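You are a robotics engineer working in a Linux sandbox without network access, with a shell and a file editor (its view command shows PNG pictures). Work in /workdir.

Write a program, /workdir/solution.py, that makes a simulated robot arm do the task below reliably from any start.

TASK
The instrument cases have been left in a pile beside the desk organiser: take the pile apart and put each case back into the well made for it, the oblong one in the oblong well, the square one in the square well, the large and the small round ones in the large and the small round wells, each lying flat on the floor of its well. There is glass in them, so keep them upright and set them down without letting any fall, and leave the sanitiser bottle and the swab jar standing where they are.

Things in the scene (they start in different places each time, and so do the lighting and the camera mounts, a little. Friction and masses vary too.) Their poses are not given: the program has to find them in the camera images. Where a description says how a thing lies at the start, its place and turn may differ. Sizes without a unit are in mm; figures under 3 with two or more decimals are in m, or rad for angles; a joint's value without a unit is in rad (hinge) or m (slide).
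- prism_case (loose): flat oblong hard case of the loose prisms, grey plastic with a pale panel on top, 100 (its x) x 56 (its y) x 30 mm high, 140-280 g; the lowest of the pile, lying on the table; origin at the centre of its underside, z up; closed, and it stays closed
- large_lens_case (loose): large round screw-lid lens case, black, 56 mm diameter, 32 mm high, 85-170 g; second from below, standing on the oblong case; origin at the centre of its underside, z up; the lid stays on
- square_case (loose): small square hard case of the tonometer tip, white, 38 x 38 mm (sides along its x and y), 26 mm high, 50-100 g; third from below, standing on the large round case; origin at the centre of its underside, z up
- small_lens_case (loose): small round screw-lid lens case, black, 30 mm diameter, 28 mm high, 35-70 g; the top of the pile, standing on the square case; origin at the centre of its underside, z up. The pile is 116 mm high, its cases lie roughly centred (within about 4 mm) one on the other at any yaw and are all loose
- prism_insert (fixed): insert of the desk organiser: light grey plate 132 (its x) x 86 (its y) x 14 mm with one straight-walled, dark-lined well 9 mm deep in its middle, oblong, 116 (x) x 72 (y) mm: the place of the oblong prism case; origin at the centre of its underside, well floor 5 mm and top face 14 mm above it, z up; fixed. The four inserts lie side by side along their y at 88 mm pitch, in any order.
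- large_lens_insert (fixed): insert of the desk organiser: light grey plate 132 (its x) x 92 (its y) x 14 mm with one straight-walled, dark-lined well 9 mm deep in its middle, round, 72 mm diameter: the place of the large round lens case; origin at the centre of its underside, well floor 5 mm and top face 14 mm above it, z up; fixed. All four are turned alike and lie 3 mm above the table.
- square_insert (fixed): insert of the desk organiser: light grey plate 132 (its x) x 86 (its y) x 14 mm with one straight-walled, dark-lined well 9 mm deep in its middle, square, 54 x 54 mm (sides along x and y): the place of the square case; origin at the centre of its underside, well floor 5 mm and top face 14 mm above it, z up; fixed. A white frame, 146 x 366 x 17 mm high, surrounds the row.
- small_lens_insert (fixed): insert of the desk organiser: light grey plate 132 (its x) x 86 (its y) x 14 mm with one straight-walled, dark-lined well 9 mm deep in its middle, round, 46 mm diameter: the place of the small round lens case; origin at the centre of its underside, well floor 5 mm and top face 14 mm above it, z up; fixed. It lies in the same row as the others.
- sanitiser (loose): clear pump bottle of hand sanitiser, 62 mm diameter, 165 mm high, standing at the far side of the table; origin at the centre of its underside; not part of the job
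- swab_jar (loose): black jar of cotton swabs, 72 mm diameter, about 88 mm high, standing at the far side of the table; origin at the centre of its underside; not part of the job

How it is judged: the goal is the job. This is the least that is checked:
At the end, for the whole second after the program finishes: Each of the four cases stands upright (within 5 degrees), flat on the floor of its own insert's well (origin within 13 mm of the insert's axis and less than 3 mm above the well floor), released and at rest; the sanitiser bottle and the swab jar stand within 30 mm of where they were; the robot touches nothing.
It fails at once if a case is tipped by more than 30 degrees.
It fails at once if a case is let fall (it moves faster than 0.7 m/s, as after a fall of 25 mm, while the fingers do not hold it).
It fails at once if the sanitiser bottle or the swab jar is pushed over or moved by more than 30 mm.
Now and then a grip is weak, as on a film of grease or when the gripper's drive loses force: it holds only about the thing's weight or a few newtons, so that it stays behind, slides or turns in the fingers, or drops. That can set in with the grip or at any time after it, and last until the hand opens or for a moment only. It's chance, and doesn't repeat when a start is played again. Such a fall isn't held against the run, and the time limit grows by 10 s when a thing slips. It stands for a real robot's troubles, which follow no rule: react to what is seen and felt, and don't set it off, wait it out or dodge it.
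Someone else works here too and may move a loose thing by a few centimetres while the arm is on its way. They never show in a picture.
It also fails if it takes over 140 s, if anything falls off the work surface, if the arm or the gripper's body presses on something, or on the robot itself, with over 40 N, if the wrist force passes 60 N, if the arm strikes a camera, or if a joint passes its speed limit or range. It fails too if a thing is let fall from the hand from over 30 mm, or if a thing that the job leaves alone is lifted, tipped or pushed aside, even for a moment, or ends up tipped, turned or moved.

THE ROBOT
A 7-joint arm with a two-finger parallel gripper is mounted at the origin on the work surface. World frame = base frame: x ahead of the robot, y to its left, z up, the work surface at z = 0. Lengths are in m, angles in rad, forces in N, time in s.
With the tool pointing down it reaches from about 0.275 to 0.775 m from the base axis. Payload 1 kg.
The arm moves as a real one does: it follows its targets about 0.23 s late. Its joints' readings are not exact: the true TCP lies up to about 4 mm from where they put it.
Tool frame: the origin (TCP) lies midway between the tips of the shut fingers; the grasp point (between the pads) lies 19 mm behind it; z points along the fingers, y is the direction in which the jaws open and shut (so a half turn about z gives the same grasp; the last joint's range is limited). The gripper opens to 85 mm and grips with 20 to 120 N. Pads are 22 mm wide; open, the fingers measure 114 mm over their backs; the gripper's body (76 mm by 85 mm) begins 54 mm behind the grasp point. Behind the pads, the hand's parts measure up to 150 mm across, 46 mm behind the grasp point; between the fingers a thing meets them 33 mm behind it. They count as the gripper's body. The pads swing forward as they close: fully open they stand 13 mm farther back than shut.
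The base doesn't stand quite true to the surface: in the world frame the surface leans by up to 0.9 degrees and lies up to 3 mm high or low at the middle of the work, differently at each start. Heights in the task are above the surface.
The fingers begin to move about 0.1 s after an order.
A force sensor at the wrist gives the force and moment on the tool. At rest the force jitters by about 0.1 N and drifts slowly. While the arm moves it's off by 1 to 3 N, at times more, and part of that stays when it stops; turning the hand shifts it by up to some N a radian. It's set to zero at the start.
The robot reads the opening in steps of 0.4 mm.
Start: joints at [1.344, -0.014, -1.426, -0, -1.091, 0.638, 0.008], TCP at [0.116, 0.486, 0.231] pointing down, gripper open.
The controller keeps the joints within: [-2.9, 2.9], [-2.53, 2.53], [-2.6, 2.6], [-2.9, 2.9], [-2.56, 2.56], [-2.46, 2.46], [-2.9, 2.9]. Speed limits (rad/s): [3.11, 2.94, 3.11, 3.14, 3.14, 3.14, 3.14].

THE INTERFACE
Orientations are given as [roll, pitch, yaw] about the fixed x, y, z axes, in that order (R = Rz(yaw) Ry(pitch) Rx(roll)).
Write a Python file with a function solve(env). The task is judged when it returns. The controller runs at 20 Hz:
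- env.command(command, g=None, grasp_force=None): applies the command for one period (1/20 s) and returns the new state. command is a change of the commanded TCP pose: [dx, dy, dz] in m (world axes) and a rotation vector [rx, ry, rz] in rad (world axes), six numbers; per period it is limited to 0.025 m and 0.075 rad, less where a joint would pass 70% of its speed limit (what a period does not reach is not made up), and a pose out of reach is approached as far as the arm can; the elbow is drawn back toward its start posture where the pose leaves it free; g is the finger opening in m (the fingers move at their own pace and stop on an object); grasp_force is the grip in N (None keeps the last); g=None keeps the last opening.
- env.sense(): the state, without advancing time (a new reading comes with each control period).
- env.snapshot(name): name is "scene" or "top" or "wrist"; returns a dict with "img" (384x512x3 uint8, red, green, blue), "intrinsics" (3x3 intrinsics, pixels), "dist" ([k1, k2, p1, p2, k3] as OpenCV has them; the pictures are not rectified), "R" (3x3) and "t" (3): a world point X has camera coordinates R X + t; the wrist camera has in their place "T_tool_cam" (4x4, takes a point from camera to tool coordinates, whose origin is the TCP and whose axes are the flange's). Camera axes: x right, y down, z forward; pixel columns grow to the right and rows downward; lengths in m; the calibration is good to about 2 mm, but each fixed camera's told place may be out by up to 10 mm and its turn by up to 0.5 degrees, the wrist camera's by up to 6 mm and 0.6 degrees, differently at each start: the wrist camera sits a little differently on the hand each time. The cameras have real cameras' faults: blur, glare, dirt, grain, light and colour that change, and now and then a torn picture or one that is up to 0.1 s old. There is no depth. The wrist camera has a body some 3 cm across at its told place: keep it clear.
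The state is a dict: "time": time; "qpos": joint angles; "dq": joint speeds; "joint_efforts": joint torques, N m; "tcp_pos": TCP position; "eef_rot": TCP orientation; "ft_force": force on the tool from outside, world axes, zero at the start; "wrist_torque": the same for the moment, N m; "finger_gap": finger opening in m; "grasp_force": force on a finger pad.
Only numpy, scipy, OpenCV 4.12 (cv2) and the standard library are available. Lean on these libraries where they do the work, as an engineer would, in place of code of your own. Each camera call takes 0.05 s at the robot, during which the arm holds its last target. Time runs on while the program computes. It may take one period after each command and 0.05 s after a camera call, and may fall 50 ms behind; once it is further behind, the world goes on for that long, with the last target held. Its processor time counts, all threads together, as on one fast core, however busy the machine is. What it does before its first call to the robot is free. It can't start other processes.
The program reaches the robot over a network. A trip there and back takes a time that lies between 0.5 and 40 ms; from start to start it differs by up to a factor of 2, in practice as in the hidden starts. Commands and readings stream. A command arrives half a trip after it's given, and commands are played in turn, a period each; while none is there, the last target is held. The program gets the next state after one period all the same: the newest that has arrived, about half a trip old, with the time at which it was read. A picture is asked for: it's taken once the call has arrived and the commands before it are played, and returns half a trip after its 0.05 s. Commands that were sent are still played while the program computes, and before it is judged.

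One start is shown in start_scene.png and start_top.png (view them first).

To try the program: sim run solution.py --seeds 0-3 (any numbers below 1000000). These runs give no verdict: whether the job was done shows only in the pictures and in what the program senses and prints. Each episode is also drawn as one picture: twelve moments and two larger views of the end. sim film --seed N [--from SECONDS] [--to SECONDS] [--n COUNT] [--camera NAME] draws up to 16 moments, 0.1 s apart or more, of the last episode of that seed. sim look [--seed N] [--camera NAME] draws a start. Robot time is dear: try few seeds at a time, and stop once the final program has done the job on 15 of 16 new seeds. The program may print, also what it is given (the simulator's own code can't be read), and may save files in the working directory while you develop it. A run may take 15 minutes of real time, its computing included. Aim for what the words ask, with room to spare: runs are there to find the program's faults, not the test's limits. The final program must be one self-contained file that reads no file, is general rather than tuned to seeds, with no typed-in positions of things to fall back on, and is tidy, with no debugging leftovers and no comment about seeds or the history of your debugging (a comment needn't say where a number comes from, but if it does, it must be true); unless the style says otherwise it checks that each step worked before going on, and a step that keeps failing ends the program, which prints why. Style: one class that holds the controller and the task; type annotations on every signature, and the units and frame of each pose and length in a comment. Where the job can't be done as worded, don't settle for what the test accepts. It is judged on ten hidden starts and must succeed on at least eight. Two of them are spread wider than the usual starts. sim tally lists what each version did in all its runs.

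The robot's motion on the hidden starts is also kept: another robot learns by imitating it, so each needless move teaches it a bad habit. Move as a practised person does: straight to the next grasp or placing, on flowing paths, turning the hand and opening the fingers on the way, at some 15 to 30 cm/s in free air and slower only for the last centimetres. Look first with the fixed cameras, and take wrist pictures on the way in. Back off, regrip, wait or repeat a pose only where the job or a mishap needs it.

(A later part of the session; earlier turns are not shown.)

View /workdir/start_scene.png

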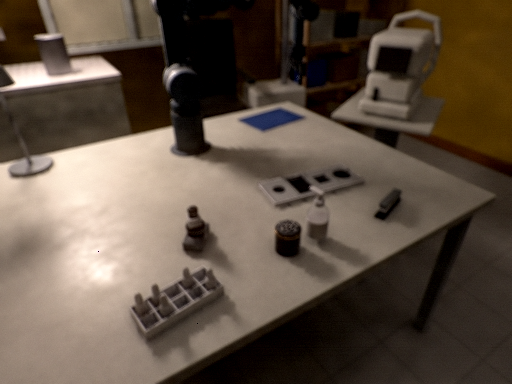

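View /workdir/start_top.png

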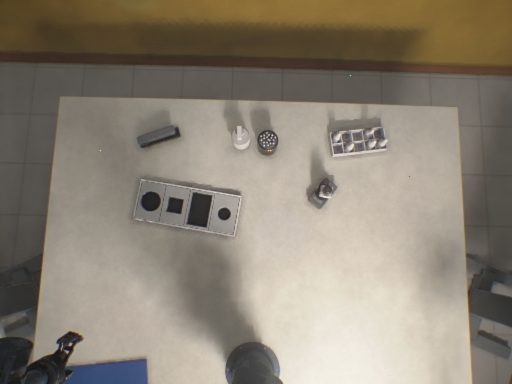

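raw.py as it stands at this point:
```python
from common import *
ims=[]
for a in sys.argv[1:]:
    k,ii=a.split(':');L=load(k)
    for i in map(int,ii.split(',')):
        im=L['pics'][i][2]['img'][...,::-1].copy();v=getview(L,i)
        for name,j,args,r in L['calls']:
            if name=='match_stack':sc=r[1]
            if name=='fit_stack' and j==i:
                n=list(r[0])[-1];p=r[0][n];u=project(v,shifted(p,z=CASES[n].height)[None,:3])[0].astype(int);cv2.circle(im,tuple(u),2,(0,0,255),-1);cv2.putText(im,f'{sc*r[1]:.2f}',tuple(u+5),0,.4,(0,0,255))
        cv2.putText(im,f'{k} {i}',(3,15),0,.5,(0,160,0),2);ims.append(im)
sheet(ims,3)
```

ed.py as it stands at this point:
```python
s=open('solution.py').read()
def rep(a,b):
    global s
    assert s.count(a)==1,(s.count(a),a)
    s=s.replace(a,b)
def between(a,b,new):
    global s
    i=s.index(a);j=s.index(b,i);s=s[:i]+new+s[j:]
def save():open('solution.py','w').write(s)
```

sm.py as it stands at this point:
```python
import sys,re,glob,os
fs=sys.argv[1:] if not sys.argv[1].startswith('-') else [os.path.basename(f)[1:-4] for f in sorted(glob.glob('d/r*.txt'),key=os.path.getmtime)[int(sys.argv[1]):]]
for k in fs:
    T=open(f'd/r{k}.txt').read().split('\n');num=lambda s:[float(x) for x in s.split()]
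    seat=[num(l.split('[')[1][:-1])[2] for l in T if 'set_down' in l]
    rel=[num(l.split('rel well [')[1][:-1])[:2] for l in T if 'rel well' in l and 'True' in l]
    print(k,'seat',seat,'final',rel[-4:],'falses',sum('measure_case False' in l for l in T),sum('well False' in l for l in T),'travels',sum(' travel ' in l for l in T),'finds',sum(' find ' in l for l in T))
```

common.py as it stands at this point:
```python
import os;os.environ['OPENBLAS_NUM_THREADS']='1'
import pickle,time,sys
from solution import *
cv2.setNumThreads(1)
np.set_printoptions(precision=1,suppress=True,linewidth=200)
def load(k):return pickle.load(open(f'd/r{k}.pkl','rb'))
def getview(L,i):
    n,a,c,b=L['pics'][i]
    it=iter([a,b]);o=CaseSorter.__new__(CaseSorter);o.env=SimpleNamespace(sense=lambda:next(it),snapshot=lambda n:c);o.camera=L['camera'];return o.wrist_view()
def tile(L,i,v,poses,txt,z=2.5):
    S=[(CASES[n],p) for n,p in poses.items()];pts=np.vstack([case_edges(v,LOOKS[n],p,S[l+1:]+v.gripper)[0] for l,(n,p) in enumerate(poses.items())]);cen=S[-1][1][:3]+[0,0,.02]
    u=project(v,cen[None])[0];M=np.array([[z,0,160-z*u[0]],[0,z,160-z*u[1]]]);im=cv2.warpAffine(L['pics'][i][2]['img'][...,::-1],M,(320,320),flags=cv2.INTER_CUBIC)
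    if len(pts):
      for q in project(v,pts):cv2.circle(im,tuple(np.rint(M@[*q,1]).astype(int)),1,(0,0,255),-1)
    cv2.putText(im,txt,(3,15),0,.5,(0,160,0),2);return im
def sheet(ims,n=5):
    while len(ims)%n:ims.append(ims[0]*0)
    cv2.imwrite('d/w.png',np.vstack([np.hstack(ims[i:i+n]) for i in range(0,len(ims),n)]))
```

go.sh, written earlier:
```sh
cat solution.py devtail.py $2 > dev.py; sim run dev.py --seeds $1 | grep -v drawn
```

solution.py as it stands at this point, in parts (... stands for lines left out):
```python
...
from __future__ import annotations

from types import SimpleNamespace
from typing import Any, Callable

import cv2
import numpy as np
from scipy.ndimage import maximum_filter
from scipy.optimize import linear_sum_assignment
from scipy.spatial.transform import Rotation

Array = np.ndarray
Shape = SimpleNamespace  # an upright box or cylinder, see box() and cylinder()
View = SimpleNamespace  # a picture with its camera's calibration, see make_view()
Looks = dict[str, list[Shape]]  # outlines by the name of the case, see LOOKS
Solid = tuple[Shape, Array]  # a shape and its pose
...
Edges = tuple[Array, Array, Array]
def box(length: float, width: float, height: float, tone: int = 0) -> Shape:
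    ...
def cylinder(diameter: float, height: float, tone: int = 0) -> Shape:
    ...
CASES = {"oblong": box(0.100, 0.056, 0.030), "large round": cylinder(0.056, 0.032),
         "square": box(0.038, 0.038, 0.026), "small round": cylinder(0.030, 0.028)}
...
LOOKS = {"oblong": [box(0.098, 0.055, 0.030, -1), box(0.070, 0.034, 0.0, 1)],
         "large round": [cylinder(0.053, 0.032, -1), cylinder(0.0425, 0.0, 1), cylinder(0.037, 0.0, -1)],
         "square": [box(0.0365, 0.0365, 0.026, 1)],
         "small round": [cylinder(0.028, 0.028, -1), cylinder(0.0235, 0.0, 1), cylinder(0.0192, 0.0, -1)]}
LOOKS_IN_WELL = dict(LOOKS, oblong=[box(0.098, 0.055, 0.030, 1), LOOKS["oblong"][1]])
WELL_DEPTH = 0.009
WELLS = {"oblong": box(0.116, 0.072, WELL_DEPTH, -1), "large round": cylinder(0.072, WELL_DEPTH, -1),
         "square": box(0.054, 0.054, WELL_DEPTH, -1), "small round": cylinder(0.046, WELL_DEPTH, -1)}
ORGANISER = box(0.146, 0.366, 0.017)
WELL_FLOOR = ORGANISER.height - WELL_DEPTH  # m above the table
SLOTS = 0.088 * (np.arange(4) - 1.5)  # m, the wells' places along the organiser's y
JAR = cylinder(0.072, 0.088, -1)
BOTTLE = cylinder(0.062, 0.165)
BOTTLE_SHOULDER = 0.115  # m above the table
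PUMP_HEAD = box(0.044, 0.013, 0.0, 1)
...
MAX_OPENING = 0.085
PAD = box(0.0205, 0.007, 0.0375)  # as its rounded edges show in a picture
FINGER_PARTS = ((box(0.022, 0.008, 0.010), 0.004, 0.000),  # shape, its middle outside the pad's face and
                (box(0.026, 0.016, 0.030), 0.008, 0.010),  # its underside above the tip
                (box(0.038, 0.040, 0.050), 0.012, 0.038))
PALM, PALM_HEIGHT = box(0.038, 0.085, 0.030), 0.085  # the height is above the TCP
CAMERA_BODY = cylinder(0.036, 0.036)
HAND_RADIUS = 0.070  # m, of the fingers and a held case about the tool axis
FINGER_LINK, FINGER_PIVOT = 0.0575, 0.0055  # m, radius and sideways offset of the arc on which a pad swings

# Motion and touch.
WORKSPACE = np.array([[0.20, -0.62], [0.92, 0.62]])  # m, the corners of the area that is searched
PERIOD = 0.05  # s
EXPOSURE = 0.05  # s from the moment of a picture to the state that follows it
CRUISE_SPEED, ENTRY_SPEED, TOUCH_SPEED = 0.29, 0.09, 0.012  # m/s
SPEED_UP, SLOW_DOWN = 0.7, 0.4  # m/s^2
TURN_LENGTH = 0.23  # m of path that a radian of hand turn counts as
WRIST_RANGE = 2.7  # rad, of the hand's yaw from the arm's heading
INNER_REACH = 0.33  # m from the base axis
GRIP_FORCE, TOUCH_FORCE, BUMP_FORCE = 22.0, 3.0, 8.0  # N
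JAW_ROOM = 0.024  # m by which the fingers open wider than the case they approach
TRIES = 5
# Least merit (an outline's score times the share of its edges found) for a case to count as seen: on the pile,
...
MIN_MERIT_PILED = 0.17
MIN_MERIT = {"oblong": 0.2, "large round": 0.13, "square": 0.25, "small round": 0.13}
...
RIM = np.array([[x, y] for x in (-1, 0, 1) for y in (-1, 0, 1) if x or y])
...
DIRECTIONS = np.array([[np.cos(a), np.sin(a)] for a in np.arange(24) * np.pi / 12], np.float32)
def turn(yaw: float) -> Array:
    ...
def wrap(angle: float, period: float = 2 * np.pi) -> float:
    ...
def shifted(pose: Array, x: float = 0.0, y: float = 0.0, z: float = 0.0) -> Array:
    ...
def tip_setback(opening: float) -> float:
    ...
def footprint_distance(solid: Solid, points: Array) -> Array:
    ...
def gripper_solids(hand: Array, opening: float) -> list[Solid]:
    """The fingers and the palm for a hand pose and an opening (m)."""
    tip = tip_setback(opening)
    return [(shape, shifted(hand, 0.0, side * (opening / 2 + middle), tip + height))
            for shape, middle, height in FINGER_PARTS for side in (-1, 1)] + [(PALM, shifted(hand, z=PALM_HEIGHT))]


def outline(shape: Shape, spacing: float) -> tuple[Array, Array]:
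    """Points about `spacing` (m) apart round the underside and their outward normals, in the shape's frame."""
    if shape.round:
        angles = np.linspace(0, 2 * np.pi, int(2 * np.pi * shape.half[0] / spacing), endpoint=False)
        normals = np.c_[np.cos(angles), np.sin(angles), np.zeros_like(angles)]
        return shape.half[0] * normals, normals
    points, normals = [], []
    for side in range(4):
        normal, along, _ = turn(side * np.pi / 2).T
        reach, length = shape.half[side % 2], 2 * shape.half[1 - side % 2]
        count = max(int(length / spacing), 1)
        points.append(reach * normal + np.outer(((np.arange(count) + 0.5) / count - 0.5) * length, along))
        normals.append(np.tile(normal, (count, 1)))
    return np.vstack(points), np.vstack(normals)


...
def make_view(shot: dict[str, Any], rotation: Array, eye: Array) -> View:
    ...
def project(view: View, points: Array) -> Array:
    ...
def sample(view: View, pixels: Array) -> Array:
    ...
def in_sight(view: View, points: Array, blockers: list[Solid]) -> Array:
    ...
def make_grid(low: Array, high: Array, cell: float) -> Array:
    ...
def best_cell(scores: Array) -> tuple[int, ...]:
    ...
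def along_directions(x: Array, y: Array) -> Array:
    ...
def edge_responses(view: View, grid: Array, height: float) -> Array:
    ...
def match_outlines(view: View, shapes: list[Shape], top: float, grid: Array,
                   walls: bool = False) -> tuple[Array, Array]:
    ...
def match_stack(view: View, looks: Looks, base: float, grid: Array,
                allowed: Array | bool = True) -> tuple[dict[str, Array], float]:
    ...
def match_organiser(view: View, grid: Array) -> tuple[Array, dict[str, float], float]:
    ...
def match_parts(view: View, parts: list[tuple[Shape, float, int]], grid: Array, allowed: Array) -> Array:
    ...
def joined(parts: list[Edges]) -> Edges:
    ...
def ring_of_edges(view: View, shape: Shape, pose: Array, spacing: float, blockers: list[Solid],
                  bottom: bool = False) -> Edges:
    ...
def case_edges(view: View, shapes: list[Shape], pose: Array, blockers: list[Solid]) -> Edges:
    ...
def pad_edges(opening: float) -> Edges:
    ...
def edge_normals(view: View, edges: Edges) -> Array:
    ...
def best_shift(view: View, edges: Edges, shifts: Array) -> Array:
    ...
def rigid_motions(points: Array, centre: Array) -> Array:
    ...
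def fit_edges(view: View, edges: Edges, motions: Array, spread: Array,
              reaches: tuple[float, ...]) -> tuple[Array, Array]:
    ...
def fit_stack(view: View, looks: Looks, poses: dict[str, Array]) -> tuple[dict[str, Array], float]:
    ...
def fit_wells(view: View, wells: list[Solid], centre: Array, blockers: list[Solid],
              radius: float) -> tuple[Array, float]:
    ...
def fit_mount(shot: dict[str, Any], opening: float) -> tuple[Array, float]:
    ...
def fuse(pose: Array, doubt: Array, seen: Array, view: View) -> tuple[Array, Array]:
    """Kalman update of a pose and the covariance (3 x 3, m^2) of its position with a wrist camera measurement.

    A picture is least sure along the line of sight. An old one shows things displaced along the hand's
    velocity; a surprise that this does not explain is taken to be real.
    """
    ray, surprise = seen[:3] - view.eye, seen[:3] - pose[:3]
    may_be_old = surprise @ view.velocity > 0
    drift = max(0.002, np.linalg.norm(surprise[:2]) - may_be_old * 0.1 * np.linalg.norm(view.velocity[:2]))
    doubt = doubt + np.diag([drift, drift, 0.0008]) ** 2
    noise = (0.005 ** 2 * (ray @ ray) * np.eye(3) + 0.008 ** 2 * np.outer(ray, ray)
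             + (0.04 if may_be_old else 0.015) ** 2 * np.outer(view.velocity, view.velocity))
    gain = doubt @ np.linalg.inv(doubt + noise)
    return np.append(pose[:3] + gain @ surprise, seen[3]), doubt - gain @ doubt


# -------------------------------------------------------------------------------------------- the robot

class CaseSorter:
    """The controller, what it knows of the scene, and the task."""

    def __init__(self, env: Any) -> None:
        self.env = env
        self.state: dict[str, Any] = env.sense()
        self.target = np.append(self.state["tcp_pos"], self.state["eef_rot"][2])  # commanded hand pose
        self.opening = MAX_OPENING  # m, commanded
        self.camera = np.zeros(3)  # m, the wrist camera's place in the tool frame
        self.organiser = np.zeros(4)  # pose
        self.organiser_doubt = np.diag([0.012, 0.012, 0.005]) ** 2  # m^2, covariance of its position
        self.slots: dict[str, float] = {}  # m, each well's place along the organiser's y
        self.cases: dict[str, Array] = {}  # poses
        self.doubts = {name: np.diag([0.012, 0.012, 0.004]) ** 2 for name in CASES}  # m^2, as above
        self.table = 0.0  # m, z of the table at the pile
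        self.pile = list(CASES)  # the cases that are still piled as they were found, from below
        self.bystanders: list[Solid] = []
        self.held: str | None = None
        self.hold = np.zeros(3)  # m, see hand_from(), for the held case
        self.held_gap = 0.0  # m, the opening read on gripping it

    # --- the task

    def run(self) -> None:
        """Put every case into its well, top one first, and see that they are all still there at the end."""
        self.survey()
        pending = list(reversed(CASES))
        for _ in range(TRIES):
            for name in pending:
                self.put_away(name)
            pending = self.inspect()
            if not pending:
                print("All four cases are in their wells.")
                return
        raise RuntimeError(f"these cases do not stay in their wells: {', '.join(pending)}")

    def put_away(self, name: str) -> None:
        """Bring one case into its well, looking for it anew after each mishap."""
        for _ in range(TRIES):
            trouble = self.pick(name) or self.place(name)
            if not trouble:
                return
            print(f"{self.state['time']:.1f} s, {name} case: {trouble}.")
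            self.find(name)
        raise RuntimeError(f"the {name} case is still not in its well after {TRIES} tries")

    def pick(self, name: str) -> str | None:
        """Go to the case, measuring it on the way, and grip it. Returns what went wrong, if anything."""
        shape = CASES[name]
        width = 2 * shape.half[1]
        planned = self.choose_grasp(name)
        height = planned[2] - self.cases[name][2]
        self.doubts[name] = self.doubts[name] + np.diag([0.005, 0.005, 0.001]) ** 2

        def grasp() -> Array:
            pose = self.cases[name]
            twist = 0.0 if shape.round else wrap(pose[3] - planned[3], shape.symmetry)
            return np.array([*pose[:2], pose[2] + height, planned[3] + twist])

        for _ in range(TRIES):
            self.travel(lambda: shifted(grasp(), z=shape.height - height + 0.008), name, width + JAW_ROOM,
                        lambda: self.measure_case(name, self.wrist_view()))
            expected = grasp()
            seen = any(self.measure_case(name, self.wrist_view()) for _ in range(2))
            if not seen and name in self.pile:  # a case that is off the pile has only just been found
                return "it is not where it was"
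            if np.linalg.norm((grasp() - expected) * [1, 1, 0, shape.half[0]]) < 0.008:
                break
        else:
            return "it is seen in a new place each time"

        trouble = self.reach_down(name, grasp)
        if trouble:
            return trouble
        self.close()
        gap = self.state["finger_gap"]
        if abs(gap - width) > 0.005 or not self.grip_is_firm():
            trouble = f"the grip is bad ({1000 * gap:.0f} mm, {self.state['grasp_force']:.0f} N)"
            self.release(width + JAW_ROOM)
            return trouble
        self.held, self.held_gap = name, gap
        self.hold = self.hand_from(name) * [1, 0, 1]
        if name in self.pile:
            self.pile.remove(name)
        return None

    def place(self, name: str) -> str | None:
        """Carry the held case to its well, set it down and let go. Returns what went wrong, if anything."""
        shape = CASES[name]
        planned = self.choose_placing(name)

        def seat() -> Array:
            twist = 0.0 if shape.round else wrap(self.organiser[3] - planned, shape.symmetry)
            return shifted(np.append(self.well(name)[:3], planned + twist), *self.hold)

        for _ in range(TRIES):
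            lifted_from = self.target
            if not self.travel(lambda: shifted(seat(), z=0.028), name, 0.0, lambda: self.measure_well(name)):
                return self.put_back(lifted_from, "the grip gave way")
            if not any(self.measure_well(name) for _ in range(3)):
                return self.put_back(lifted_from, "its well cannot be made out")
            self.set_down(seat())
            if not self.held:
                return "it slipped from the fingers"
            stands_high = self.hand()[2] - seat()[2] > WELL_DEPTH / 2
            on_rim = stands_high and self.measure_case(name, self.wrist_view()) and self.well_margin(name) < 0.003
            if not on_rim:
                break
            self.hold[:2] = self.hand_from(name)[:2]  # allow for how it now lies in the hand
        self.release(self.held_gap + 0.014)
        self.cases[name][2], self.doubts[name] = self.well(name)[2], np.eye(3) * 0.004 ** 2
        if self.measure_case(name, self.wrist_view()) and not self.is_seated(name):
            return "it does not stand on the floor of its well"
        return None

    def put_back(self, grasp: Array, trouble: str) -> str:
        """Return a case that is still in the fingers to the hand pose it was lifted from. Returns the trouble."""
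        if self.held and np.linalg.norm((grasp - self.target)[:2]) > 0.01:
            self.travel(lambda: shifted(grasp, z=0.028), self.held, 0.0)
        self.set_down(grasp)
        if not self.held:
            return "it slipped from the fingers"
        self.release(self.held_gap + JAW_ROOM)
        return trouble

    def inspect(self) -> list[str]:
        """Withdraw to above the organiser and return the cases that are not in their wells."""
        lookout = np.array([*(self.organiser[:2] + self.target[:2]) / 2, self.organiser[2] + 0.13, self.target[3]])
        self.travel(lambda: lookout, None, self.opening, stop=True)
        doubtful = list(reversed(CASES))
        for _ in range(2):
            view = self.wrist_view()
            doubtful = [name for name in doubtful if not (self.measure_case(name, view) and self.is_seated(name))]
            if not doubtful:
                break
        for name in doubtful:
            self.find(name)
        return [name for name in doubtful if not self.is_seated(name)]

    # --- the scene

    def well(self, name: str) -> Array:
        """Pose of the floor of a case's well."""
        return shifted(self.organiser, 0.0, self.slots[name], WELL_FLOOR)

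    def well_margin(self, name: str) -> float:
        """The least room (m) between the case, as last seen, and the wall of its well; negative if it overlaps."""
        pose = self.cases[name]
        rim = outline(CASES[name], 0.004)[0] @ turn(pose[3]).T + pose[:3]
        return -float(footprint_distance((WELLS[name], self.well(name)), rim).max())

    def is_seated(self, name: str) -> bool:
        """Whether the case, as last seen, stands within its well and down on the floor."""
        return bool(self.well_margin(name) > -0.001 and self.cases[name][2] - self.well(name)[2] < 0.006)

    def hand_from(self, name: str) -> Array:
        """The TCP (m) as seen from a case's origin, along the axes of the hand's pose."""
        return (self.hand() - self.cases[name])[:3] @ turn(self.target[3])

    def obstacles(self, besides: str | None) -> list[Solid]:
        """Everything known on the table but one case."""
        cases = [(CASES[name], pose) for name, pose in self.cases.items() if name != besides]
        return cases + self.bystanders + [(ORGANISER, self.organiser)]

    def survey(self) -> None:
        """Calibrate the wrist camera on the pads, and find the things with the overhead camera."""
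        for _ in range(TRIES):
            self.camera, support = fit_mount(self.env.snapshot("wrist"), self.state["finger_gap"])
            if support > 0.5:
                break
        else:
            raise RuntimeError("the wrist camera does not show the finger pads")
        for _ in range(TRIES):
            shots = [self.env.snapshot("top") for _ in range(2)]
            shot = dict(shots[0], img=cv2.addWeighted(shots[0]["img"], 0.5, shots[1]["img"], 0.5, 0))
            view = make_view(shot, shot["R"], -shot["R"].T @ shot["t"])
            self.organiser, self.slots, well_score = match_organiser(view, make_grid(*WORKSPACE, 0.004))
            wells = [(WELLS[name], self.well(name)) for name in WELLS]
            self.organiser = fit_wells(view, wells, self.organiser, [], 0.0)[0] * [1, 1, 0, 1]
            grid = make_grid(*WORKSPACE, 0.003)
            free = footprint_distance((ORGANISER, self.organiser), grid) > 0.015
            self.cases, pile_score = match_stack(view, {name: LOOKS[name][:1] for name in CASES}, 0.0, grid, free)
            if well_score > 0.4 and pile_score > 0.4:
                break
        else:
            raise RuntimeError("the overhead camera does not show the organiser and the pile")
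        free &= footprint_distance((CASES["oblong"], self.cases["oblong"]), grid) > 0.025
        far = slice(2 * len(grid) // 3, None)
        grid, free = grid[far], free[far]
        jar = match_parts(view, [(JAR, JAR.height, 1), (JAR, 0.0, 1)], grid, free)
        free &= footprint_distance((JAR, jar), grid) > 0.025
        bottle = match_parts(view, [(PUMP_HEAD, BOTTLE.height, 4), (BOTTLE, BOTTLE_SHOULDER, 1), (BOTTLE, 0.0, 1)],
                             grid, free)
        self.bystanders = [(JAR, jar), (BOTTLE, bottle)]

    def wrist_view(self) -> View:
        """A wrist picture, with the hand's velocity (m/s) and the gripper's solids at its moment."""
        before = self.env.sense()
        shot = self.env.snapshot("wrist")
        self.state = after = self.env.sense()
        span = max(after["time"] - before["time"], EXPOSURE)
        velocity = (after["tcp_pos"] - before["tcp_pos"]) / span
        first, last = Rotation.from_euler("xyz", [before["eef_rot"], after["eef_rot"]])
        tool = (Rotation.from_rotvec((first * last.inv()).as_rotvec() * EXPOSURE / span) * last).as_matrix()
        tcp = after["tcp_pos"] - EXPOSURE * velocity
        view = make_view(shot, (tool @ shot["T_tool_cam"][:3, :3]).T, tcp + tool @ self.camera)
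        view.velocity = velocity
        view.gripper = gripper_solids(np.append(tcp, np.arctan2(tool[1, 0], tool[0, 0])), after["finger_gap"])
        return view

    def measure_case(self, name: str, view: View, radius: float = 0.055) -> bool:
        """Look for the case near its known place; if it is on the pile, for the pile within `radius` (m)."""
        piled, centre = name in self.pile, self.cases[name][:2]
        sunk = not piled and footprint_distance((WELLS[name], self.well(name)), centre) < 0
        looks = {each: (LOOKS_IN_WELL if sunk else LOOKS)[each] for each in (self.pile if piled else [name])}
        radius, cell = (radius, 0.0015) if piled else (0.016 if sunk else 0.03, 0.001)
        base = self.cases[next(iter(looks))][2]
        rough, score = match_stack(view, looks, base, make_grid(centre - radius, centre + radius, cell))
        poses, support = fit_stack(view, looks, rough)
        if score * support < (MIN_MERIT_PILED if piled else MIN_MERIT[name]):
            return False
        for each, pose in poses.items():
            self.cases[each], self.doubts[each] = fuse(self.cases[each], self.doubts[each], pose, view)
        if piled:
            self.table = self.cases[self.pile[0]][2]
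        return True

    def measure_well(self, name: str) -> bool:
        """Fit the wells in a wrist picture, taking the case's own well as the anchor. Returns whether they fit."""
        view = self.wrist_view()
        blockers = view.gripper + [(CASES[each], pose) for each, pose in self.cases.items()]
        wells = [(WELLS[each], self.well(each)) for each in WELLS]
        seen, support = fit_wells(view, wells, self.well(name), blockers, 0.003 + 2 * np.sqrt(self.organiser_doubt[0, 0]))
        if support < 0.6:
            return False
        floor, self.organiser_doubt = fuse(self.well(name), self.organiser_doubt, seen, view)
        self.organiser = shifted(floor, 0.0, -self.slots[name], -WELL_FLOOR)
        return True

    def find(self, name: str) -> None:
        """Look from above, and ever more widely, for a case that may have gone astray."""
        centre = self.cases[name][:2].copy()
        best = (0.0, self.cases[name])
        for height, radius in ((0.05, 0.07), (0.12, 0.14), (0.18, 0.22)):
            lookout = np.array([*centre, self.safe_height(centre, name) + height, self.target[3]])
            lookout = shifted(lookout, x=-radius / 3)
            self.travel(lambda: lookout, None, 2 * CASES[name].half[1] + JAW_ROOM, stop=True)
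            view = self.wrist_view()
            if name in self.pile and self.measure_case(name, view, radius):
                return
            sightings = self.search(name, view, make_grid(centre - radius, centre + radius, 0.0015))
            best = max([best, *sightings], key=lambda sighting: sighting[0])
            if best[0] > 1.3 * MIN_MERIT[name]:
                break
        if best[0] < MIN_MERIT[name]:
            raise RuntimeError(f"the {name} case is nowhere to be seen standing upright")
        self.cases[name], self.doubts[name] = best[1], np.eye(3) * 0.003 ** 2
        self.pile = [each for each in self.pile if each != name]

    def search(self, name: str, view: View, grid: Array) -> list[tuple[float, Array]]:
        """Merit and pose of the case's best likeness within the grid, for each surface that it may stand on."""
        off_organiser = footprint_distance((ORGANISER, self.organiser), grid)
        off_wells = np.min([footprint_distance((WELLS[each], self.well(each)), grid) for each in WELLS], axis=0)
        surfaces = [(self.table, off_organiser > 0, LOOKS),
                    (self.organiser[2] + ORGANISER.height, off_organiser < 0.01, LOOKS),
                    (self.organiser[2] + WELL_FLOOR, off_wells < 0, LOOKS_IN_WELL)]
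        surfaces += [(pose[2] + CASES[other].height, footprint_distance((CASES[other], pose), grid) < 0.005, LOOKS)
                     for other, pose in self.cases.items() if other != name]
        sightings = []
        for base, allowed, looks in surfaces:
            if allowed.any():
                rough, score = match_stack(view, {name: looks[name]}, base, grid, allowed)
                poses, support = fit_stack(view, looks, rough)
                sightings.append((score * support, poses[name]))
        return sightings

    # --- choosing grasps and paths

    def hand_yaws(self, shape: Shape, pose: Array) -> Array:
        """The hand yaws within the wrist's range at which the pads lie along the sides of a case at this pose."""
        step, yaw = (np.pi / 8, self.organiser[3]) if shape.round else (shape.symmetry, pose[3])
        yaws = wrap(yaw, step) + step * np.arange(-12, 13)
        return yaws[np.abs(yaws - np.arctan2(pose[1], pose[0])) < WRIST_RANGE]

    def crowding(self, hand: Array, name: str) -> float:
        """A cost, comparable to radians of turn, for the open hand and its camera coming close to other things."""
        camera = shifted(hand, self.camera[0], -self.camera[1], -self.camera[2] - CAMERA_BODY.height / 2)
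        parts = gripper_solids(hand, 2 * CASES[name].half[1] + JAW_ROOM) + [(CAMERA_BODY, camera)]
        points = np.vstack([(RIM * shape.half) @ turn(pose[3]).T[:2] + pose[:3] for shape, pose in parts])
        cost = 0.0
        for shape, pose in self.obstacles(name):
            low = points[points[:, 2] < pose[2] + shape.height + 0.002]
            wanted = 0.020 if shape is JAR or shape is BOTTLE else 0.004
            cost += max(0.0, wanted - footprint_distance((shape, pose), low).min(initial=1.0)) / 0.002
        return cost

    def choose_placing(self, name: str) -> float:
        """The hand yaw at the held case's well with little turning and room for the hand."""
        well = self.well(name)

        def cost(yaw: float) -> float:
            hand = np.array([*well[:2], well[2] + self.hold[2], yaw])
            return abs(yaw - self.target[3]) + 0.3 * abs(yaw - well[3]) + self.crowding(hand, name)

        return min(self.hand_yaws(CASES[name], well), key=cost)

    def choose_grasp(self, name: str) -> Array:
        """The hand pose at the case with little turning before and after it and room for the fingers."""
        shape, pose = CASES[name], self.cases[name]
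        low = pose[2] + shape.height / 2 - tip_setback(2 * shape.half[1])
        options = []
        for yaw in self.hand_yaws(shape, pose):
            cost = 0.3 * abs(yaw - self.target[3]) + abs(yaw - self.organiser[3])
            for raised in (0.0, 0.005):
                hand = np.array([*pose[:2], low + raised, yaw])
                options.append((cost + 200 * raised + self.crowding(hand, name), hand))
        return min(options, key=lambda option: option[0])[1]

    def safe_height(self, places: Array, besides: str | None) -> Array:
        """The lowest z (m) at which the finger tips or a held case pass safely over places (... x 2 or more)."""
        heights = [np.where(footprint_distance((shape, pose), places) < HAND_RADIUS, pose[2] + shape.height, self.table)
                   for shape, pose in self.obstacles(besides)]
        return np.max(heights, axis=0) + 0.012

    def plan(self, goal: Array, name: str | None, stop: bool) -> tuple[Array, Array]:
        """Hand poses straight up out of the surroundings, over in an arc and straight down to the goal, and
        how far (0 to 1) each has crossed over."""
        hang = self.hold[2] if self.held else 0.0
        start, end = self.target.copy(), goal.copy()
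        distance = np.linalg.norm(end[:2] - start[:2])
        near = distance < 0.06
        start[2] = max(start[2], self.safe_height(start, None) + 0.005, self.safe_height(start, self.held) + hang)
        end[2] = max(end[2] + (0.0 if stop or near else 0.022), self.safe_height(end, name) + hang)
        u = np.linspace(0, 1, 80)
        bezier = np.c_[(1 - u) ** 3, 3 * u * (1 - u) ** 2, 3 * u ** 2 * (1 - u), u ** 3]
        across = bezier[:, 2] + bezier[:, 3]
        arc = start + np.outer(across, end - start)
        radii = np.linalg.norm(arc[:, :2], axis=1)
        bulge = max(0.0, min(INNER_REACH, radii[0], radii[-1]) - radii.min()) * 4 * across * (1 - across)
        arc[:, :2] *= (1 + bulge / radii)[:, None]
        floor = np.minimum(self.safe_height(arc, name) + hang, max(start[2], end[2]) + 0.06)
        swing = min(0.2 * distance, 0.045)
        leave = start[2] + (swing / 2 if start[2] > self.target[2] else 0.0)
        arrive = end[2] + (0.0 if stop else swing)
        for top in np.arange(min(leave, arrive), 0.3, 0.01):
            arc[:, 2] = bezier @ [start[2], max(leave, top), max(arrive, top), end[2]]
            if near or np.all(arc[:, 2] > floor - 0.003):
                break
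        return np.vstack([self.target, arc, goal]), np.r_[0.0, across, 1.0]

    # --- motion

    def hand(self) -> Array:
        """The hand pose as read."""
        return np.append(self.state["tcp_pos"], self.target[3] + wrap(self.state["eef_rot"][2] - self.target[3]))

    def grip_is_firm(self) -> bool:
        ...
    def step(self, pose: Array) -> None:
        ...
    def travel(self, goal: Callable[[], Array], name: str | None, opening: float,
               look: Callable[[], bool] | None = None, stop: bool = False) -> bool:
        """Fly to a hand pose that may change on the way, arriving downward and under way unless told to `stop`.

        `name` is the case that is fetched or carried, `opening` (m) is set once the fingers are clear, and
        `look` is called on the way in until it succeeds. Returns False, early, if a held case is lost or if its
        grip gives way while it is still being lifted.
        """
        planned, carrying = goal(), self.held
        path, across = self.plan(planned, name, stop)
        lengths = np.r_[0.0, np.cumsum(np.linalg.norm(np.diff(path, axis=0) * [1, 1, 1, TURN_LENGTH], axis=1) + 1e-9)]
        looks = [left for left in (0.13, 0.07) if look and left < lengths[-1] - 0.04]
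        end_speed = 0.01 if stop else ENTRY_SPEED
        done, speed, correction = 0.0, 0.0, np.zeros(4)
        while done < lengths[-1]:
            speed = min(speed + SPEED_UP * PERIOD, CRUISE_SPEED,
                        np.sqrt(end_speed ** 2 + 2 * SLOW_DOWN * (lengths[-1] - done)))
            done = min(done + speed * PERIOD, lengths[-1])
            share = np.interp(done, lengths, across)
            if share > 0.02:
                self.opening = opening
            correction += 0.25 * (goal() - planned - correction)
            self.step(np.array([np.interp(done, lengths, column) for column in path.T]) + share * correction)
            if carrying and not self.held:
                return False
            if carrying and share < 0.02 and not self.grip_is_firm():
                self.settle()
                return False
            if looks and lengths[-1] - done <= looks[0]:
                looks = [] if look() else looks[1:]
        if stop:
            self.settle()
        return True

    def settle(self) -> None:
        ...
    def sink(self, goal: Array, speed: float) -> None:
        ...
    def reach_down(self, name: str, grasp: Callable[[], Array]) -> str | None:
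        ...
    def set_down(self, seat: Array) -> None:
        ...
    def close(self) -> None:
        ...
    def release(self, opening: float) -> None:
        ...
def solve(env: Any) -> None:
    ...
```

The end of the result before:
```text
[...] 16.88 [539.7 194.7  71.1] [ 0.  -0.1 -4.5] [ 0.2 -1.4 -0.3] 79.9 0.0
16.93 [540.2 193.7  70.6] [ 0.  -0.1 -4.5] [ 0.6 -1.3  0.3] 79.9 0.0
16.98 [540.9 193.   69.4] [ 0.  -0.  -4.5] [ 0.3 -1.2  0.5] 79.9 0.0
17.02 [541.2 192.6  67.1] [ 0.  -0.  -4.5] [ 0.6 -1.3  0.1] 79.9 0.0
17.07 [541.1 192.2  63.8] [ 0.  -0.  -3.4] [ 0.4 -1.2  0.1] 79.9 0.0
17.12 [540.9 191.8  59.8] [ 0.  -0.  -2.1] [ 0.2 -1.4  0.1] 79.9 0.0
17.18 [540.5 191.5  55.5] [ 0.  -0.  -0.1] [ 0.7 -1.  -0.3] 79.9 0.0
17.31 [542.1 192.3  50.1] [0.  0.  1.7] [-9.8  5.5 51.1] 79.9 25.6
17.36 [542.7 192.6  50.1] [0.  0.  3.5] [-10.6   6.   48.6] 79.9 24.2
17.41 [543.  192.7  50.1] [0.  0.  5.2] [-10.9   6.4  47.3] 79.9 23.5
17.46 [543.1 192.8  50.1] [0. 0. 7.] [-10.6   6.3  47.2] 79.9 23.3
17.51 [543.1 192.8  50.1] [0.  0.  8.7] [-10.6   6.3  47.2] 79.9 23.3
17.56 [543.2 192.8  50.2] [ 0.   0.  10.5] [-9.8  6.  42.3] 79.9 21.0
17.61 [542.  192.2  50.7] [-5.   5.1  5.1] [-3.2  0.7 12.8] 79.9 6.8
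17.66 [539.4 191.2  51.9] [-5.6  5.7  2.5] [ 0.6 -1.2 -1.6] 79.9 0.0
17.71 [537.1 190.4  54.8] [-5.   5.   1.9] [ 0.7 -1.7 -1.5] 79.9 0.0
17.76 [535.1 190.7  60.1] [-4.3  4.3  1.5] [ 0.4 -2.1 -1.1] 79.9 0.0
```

```bash
cd /workdir; grep -E "fit_stack|match_stack" d/r09372_99.txt | sed -n '8,42p' | cut -c1-80 | paste - - | awk '{$1=$1};1'| head -20;  python3 raw.py 03564_96:7,8,9 05181_98:22,23,24 09372_99:7,10,12,17,-2,-1
```

View /workdir/d/w.png

```text
match_stack pic 7 [523.9 -3. -1.1 0. ] q=0.30 0ms fit_stack pic 7 [523.8 -2.8 -0.1 0. ] q=0.33 4ms
match_stack pic 7 [ 538.9 -121.5 15.3 0. ] q=0.22 4ms fit_stack pic 7 [ 539.6 -121.3 15.1 0. ] q=0.22 4ms
match_stack pic 7 [ 534.4 -121.5 6.3 0. ] q=0.22 0ms fit_stack pic 7 [ 534.7 -121.7 6.2 0. ] q=0.22 4ms
match_stack pic 8 [522.9 -2.5 -1.1 0. ] q=0.34 8ms fit_stack pic 8 [522.3 -2.8 0.2 0. ] q=0.45 0ms
match_stack pic 8 [ 536.4 -122.5 15.3 0. ] q=0.23 12ms fit_stack pic 8 [ 536.3 -123.2 15.5 0. ] q=0.22 0ms
match_stack pic 8 [ 534.9 -125.5 6.3 0. ] q=0.23 8ms fit_stack pic 8 [ 535.6 -125.6 6.4 0. ] q=0.22 4ms
match_stack pic 9 [520.9 -1.5 -1.1 0. ] q=0.32 40ms fit_stack pic 9 [521.2 -2.2 -0.7 0. ] q=0.51 8ms
match_stack pic 9 [ 534.4 -124.5 15.3 0. ] q=0.22 32ms fit_stack pic 9 [ 534.8 -124.4 15.3 0. ] q=0.19 4ms
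match_stack pic 9 [ 534.4 -124.5 6.3 0. ] q=0.22 28ms fit_stack pic 9 [ 534.4 -125.8 6.8 0. ] q=0.19 4ms
match_stack pic 9 [492.4 145.5 28.9 0. ] q=0.22 28ms fit_stack pic 9 [492.6 145.4 29.5 0. ] q=0.33 4ms
match_stack pic 9 [474.4 111. 60.9 0. ] q=0.21 28ms fit_stack pic 9 [474. 110.3 60.6 0. ] q=0.36 4ms
match_stack pic 9 [459.4 120. 86.2 0. ] q=0.14 24ms fit_stack pic 9 [460.1 119.5 85.5 0. ] q=0.12 4ms
match_stack pic 10 [521.2 -2.2 -0.7 0. ] q=0.32 4ms fit_stack pic 10 [521.6 -2.1 -0.2 0. ] q=0.45 4ms
match_stack pic 11 [524.6 6.9 -0.5 0. ] q=0.26 3ms fit_stack pic 11 [525. 6.5 -0.2 0. ] q=0.27 4ms
match_stack pic 12 [525.6 6.9 -0.5 0. ] q=0.24 1ms fit_stack pic 12 [525.9 6.5 -0.2 0. ] q=0.32 4ms
match_stack pic 13 [528.6 5.9 -0.5 0. ] q=0.22 0ms fit_stack pic 13 [528.9 5.9 0.1 0. ] q=0.26 4ms
match_stack pic 16 [ 546. -128.3 7.3 0. ] q=0.20 0ms fit_stack pic 16 [ 545.2 -128.7 5.8 0. ] q=0.39 4ms
match_stack pic 17 [456.3 143.7 60.9 314.2] q=0.39 45ms
```

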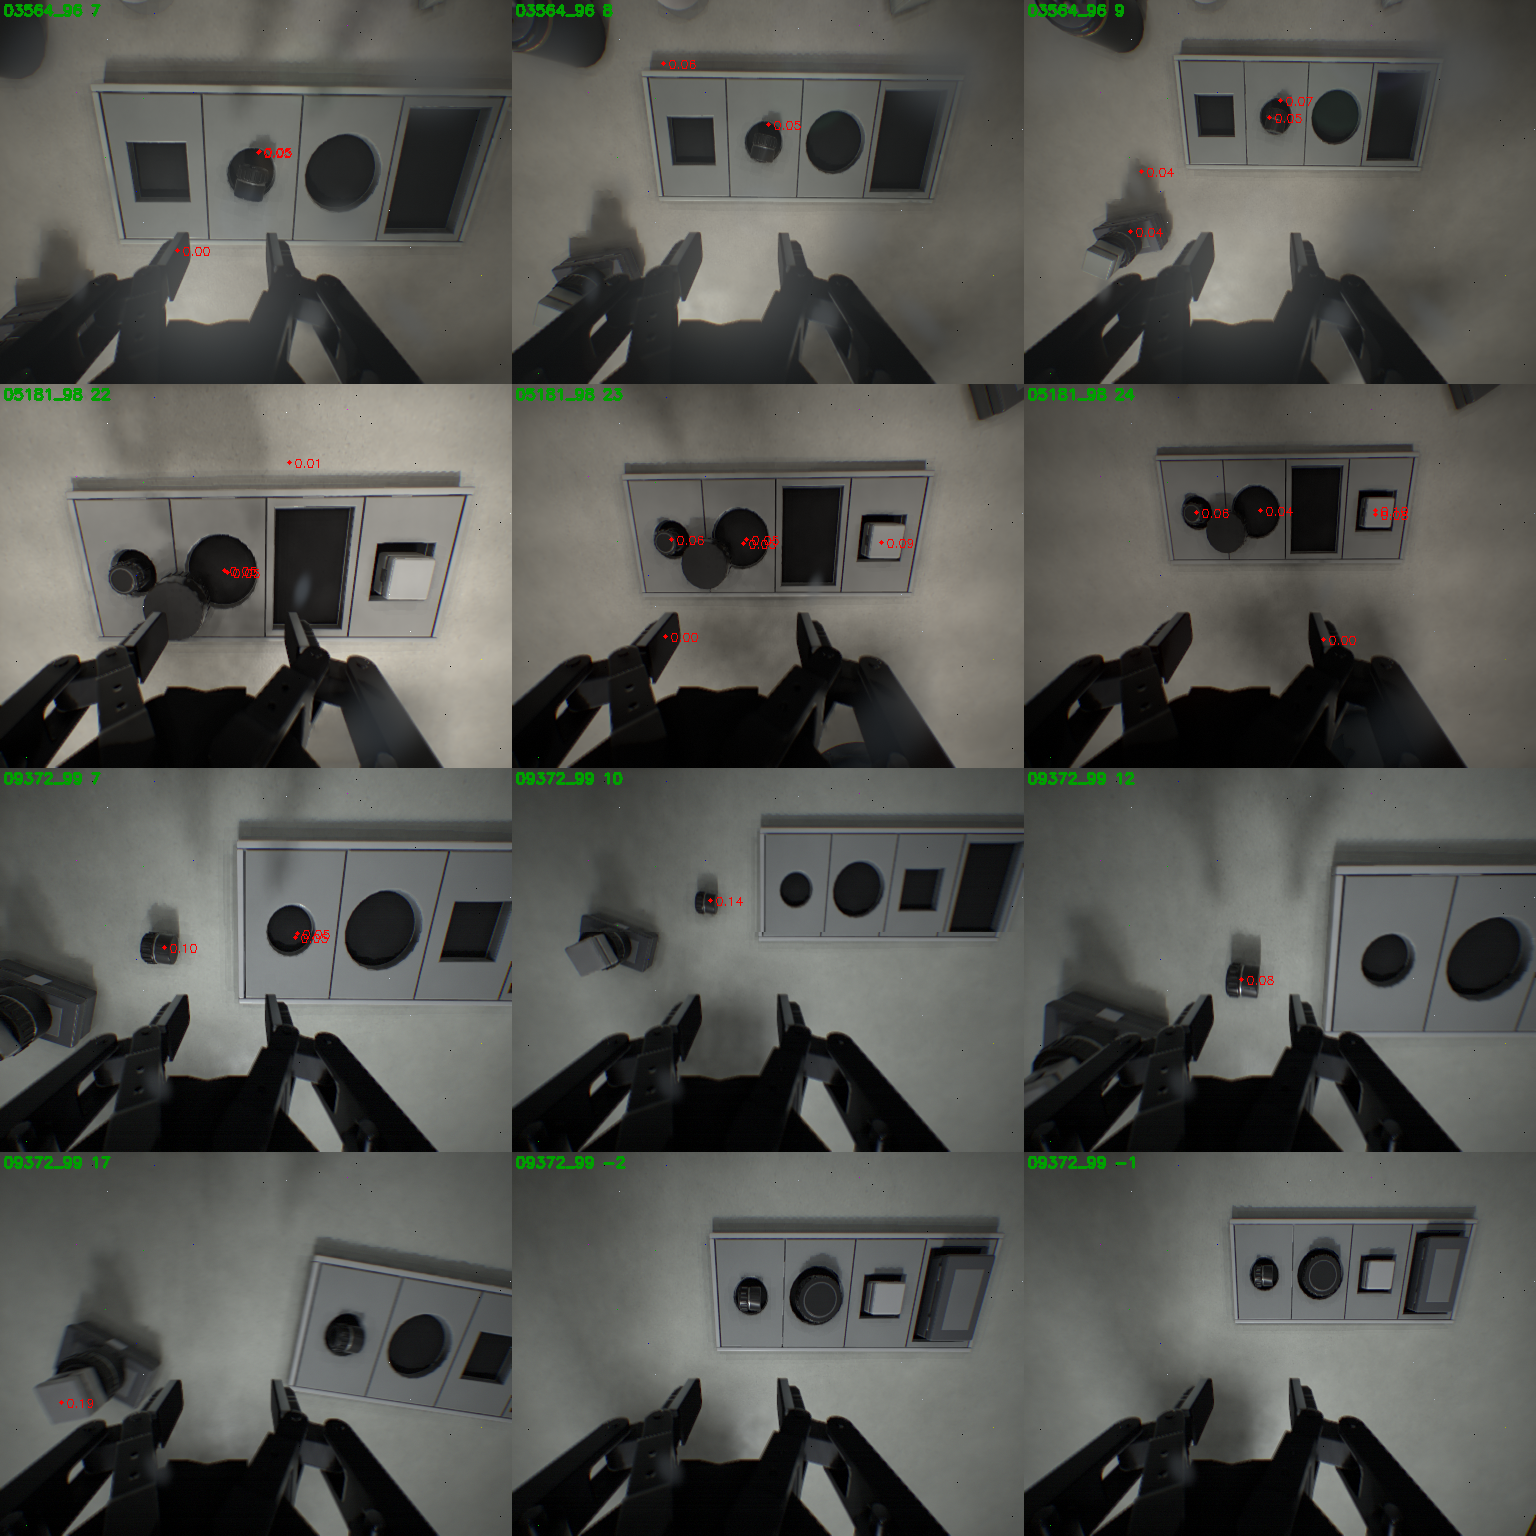

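```bash
cd /workdir; python3 - <<'E'
from ed import *
rep('''            seen = any(self.measure_case(name, self.wrist_view()) for _ in range(2))
            if not seen and name in self.pile:  # a case that is off the pile has only just been found
                return "it is not where it was"
''','''            if not any(self.measure_case(name, self.wrist_view()) for _ in range(2)):
                return "it is not seen standing upright where it was"
''')
rep("0.29, 0.09, 0.012","0.29, 0.065, 0.012")
rep("0.7, 0.4  # m/s^2","0.7, 0.45  # m/s^2")
between("    def plan(","    # --- motion",'''    def plan(self, goal: Array, name: str | None, stop: bool) -> Array:
        """A path straight up out of the surroundings, over in a low arc and straight down to the goal.

        Its rows, PATH_STEP apart, hold a hand pose and how far (0 to 1) that has crossed over.
        """
        hang = self.hold[2] if self.held else 0.0
        start, end = self.target.copy(), goal.copy()
        distance = np.linalg.norm(end[:2] - start[:2])
        near = distance < 0.06
        start[2] = max(start[2], self.safe_height(start, None) + 0.008, self.safe_height(start, self.held) + hang)
        end[2] = max(end[2] + (0.0 if stop or near else 0.03), self.safe_height(end, name) + hang)

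        u = np.linspace(0, 1, 80)
        bezier = np.c_[(1 - u) ** 3, 3 * u * (1 - u) ** 2, 3 * u ** 2 * (1 - u), u ** 3]
        across = bezier[:, 2] + bezier[:, 3]
        arc = start + np.outer(across, end - start)
        radii = np.linalg.norm(arc[:, :2], axis=1)
        bulge = max(0.0, min(INNER_REACH, radii[0], radii[-1]) - radii.min()) * 4 * across * (1 - across)
        arc[:, :2] *= (1 + bulge / radii)[:, None]
        floor = self.safe_height(arc, name) + hang
        swing = 0.0 if stop else min(0.15 * distance, 0.015 if self.held else 0.035)
        for top in np.arange(min(start[2], end[2]), 0.3, 0.01):
            arc[:, 2] = bezier @ [start[2], max(start[2], top), max(end[2] + swing, top), end[2]]
            if near or np.all(arc[:, 2] > floor - 0.003):
                break
        return rounded(np.c_[np.vstack([self.target, arc, goal]), np.r_[0.0, across, 1.0]])

''')
rep('''def outline(shape''','''def rounded(path: Array) -> Array:
    """A path (rows that begin with a hand pose) with its corners rounded and its rows PATH_STEP apart."""
    def evenly(rows: Array) -> Array:
        steps = np.linalg.norm(np.diff(rows[:, :4], axis=0) * [1, 1, 1, TURN_LENGTH], axis=1)
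        lengths = np.r_[0.0, np.cumsum(steps + 1e-9)]
        places = np.linspace(0, lengths[-1], int(lengths[-1] / PATH_STEP) + 2)
        return np.array([np.interp(places, lengths, column) for column in rows.T]).T

    width = int(CORNER_LENGTH / PATH_STEP)
    padded = np.pad(evenly(path), ((4 * width, 4 * width), (0, 0)), "reflect", reflect_type="odd")
    return evenly(gaussian_filter1d(padded, width, axis=0)[4 * width:-4 * width])


def outline(shape''')
rep("import maximum_filter","import gaussian_filter1d, maximum_filter")
rep("TURN_LENGTH = 0.23","PATH_STEP, CORNER_LENGTH = 0.001, 0.012  # m\nTURN_LENGTH = 0.23")
between("        path, across = self.plan","            if carrying and not self.held",'''        path = self.plan(planned, name, stop)
        left = PATH_STEP * (len(path) - 1)
        looks = [distance for distance in (0.14, 0.08) if look and distance < left - 0.04]
        end_speed = 0.01 if stop else ENTRY_SPEED
        speed, correction = 0.0, np.zeros(4)
        while left > 0:
            speed = min(speed + SPEED_UP * PERIOD, CRUISE_SPEED, np.sqrt(end_speed ** 2 + 2 * SLOW_DOWN * left))
            left = max(left - speed * PERIOD, 0.0)
            *pose, share = path[-1 - round(left / PATH_STEP)]
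            if share > 0.02:
                self.opening = opening
            correction += 0.25 * (goal() - planned - correction)
            self.step(pose + share * correction)
''')
rep("if looks and lengths[-1] - done <= looks[0]:","if looks and left <= looks[0]:")
rep("self.travel(lambda: shifted(seat(), z=0.028)","self.travel(lambda: shifted(seat(), z=0.020)")
rep("shifted(grasp, z=0.028)","shifted(grasp, z=0.020)")
save()
E
sh go.sh 22-25; python3 sm.py -4; cat > pl.py <<'E'
from common import *
import glob
fs=sorted(glob.glob('d/r*.pkl'),key=os.path.getmtime)[int(sys.argv[1]):];ims=[]
for f in fs:
    L=pickle.load(open(f,'rb'));S=L['steps'];P=np.array([s['tcp_pos'] for s,_,_ in S]);T=np.array([s['time'] for s,_,_ in S]);C=np.cumsum([c[:3] for _,c,_ in S],0)+L['pics'][0][1]['tcp_pos']
    im=np.full((330,1600,3),255,'u1')
    for X,col in((C,(200,200,200)),(P,(200,0,0))):cv2.polylines(im,[np.c_[(.5-X[:,1])*900,320-X[:,2]*1200].astype('i4')],False,col,1,cv2.LINE_AA)
    v=np.linalg.norm(np.diff(P,axis=0),axis=1)/np.diff(T);cv2.polylines(im,[np.c_[880+T[1:]*20,320-v*800].astype('i4')],False,(0,0,200),1,cv2.LINE_AA);cv2.line(im,(880,80),(1600,80),(0,200,0));ims.append(im)
cv2.imwrite('d/w.png',np.vstack(ims))
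E
python3 pl.py -4
```

View /workdir/d/w.png

```text
seed 22: ran (31.14 s, 0.48 s of it while the program computed)
  peaks (forces smoothed over 0.04 s; joint_speed as a share of its limit): {'wrist_N': 17.33, 'joint_speed': 0.27}
  printed:
    All four cases are in their wells.
    log 24125_41
seed 23: ran (30.68 s, 0.51 s of it while the program computed)
  peaks (forces smoothed over 0.04 s; joint_speed as a share of its limit): {'wrist_N': 18.73, 'joint_speed': 0.53}
  printed:
    10.2 s, square case: it slipped from the fingers.
    All four cases are in their wells.
    log 24557_43
seed 24: ran (32.97 s, 0.5 s of it while the program computed)
  peaks (forces smoothed over 0.04 s; joint_speed as a share of its limit): {'wrist_N': 16.19, 'joint_speed': 0.26}
  printed:
    All four cases are in their wells.
    log 24288_44
seed 25: ran (32.32 s, 0.47 s of it while the program computed)
  peaks (forces smoothed over 0.04 s; joint_speed as a share of its limit): {'wrist_N': 42.46, 'joint_speed': 0.39}
  printed:
    All four cases are in their wells.
    log 24766_42
4 run
24125_41 seat [4.4, 0.6, 0.6, -0.9] final [[-1.2, -3.1], [-3.2, 0.7], [0.2, 0.0], [-0.1, -0.9]] falses 2 1 travels 9 finds 0
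24288_44 seat [0.0, 1.7, 2.3, 3.8] final [[3.0, 1.4], [1.2, 2.9], [0.9, 1.4], [-1.7, 0.9]] falses 2 2 travels 9 finds 0
24557_43 seat [3.0, 23.5, 1.5, 1.6, 0.6] final [[-0.6, -2.0], [1.1, -0.8], [0.2, -0.6], [-1.3, 0.2]] falses 0 1 travels 12 finds 1
24766_42 seat [-0.3, -8.0, -0.7, -1.2] final [[0.6, 1.2], [0.2, -0.3], [-0.1, 0.6], [1.1, 0.9]] falses 2 0 travels 9 finds 0
```

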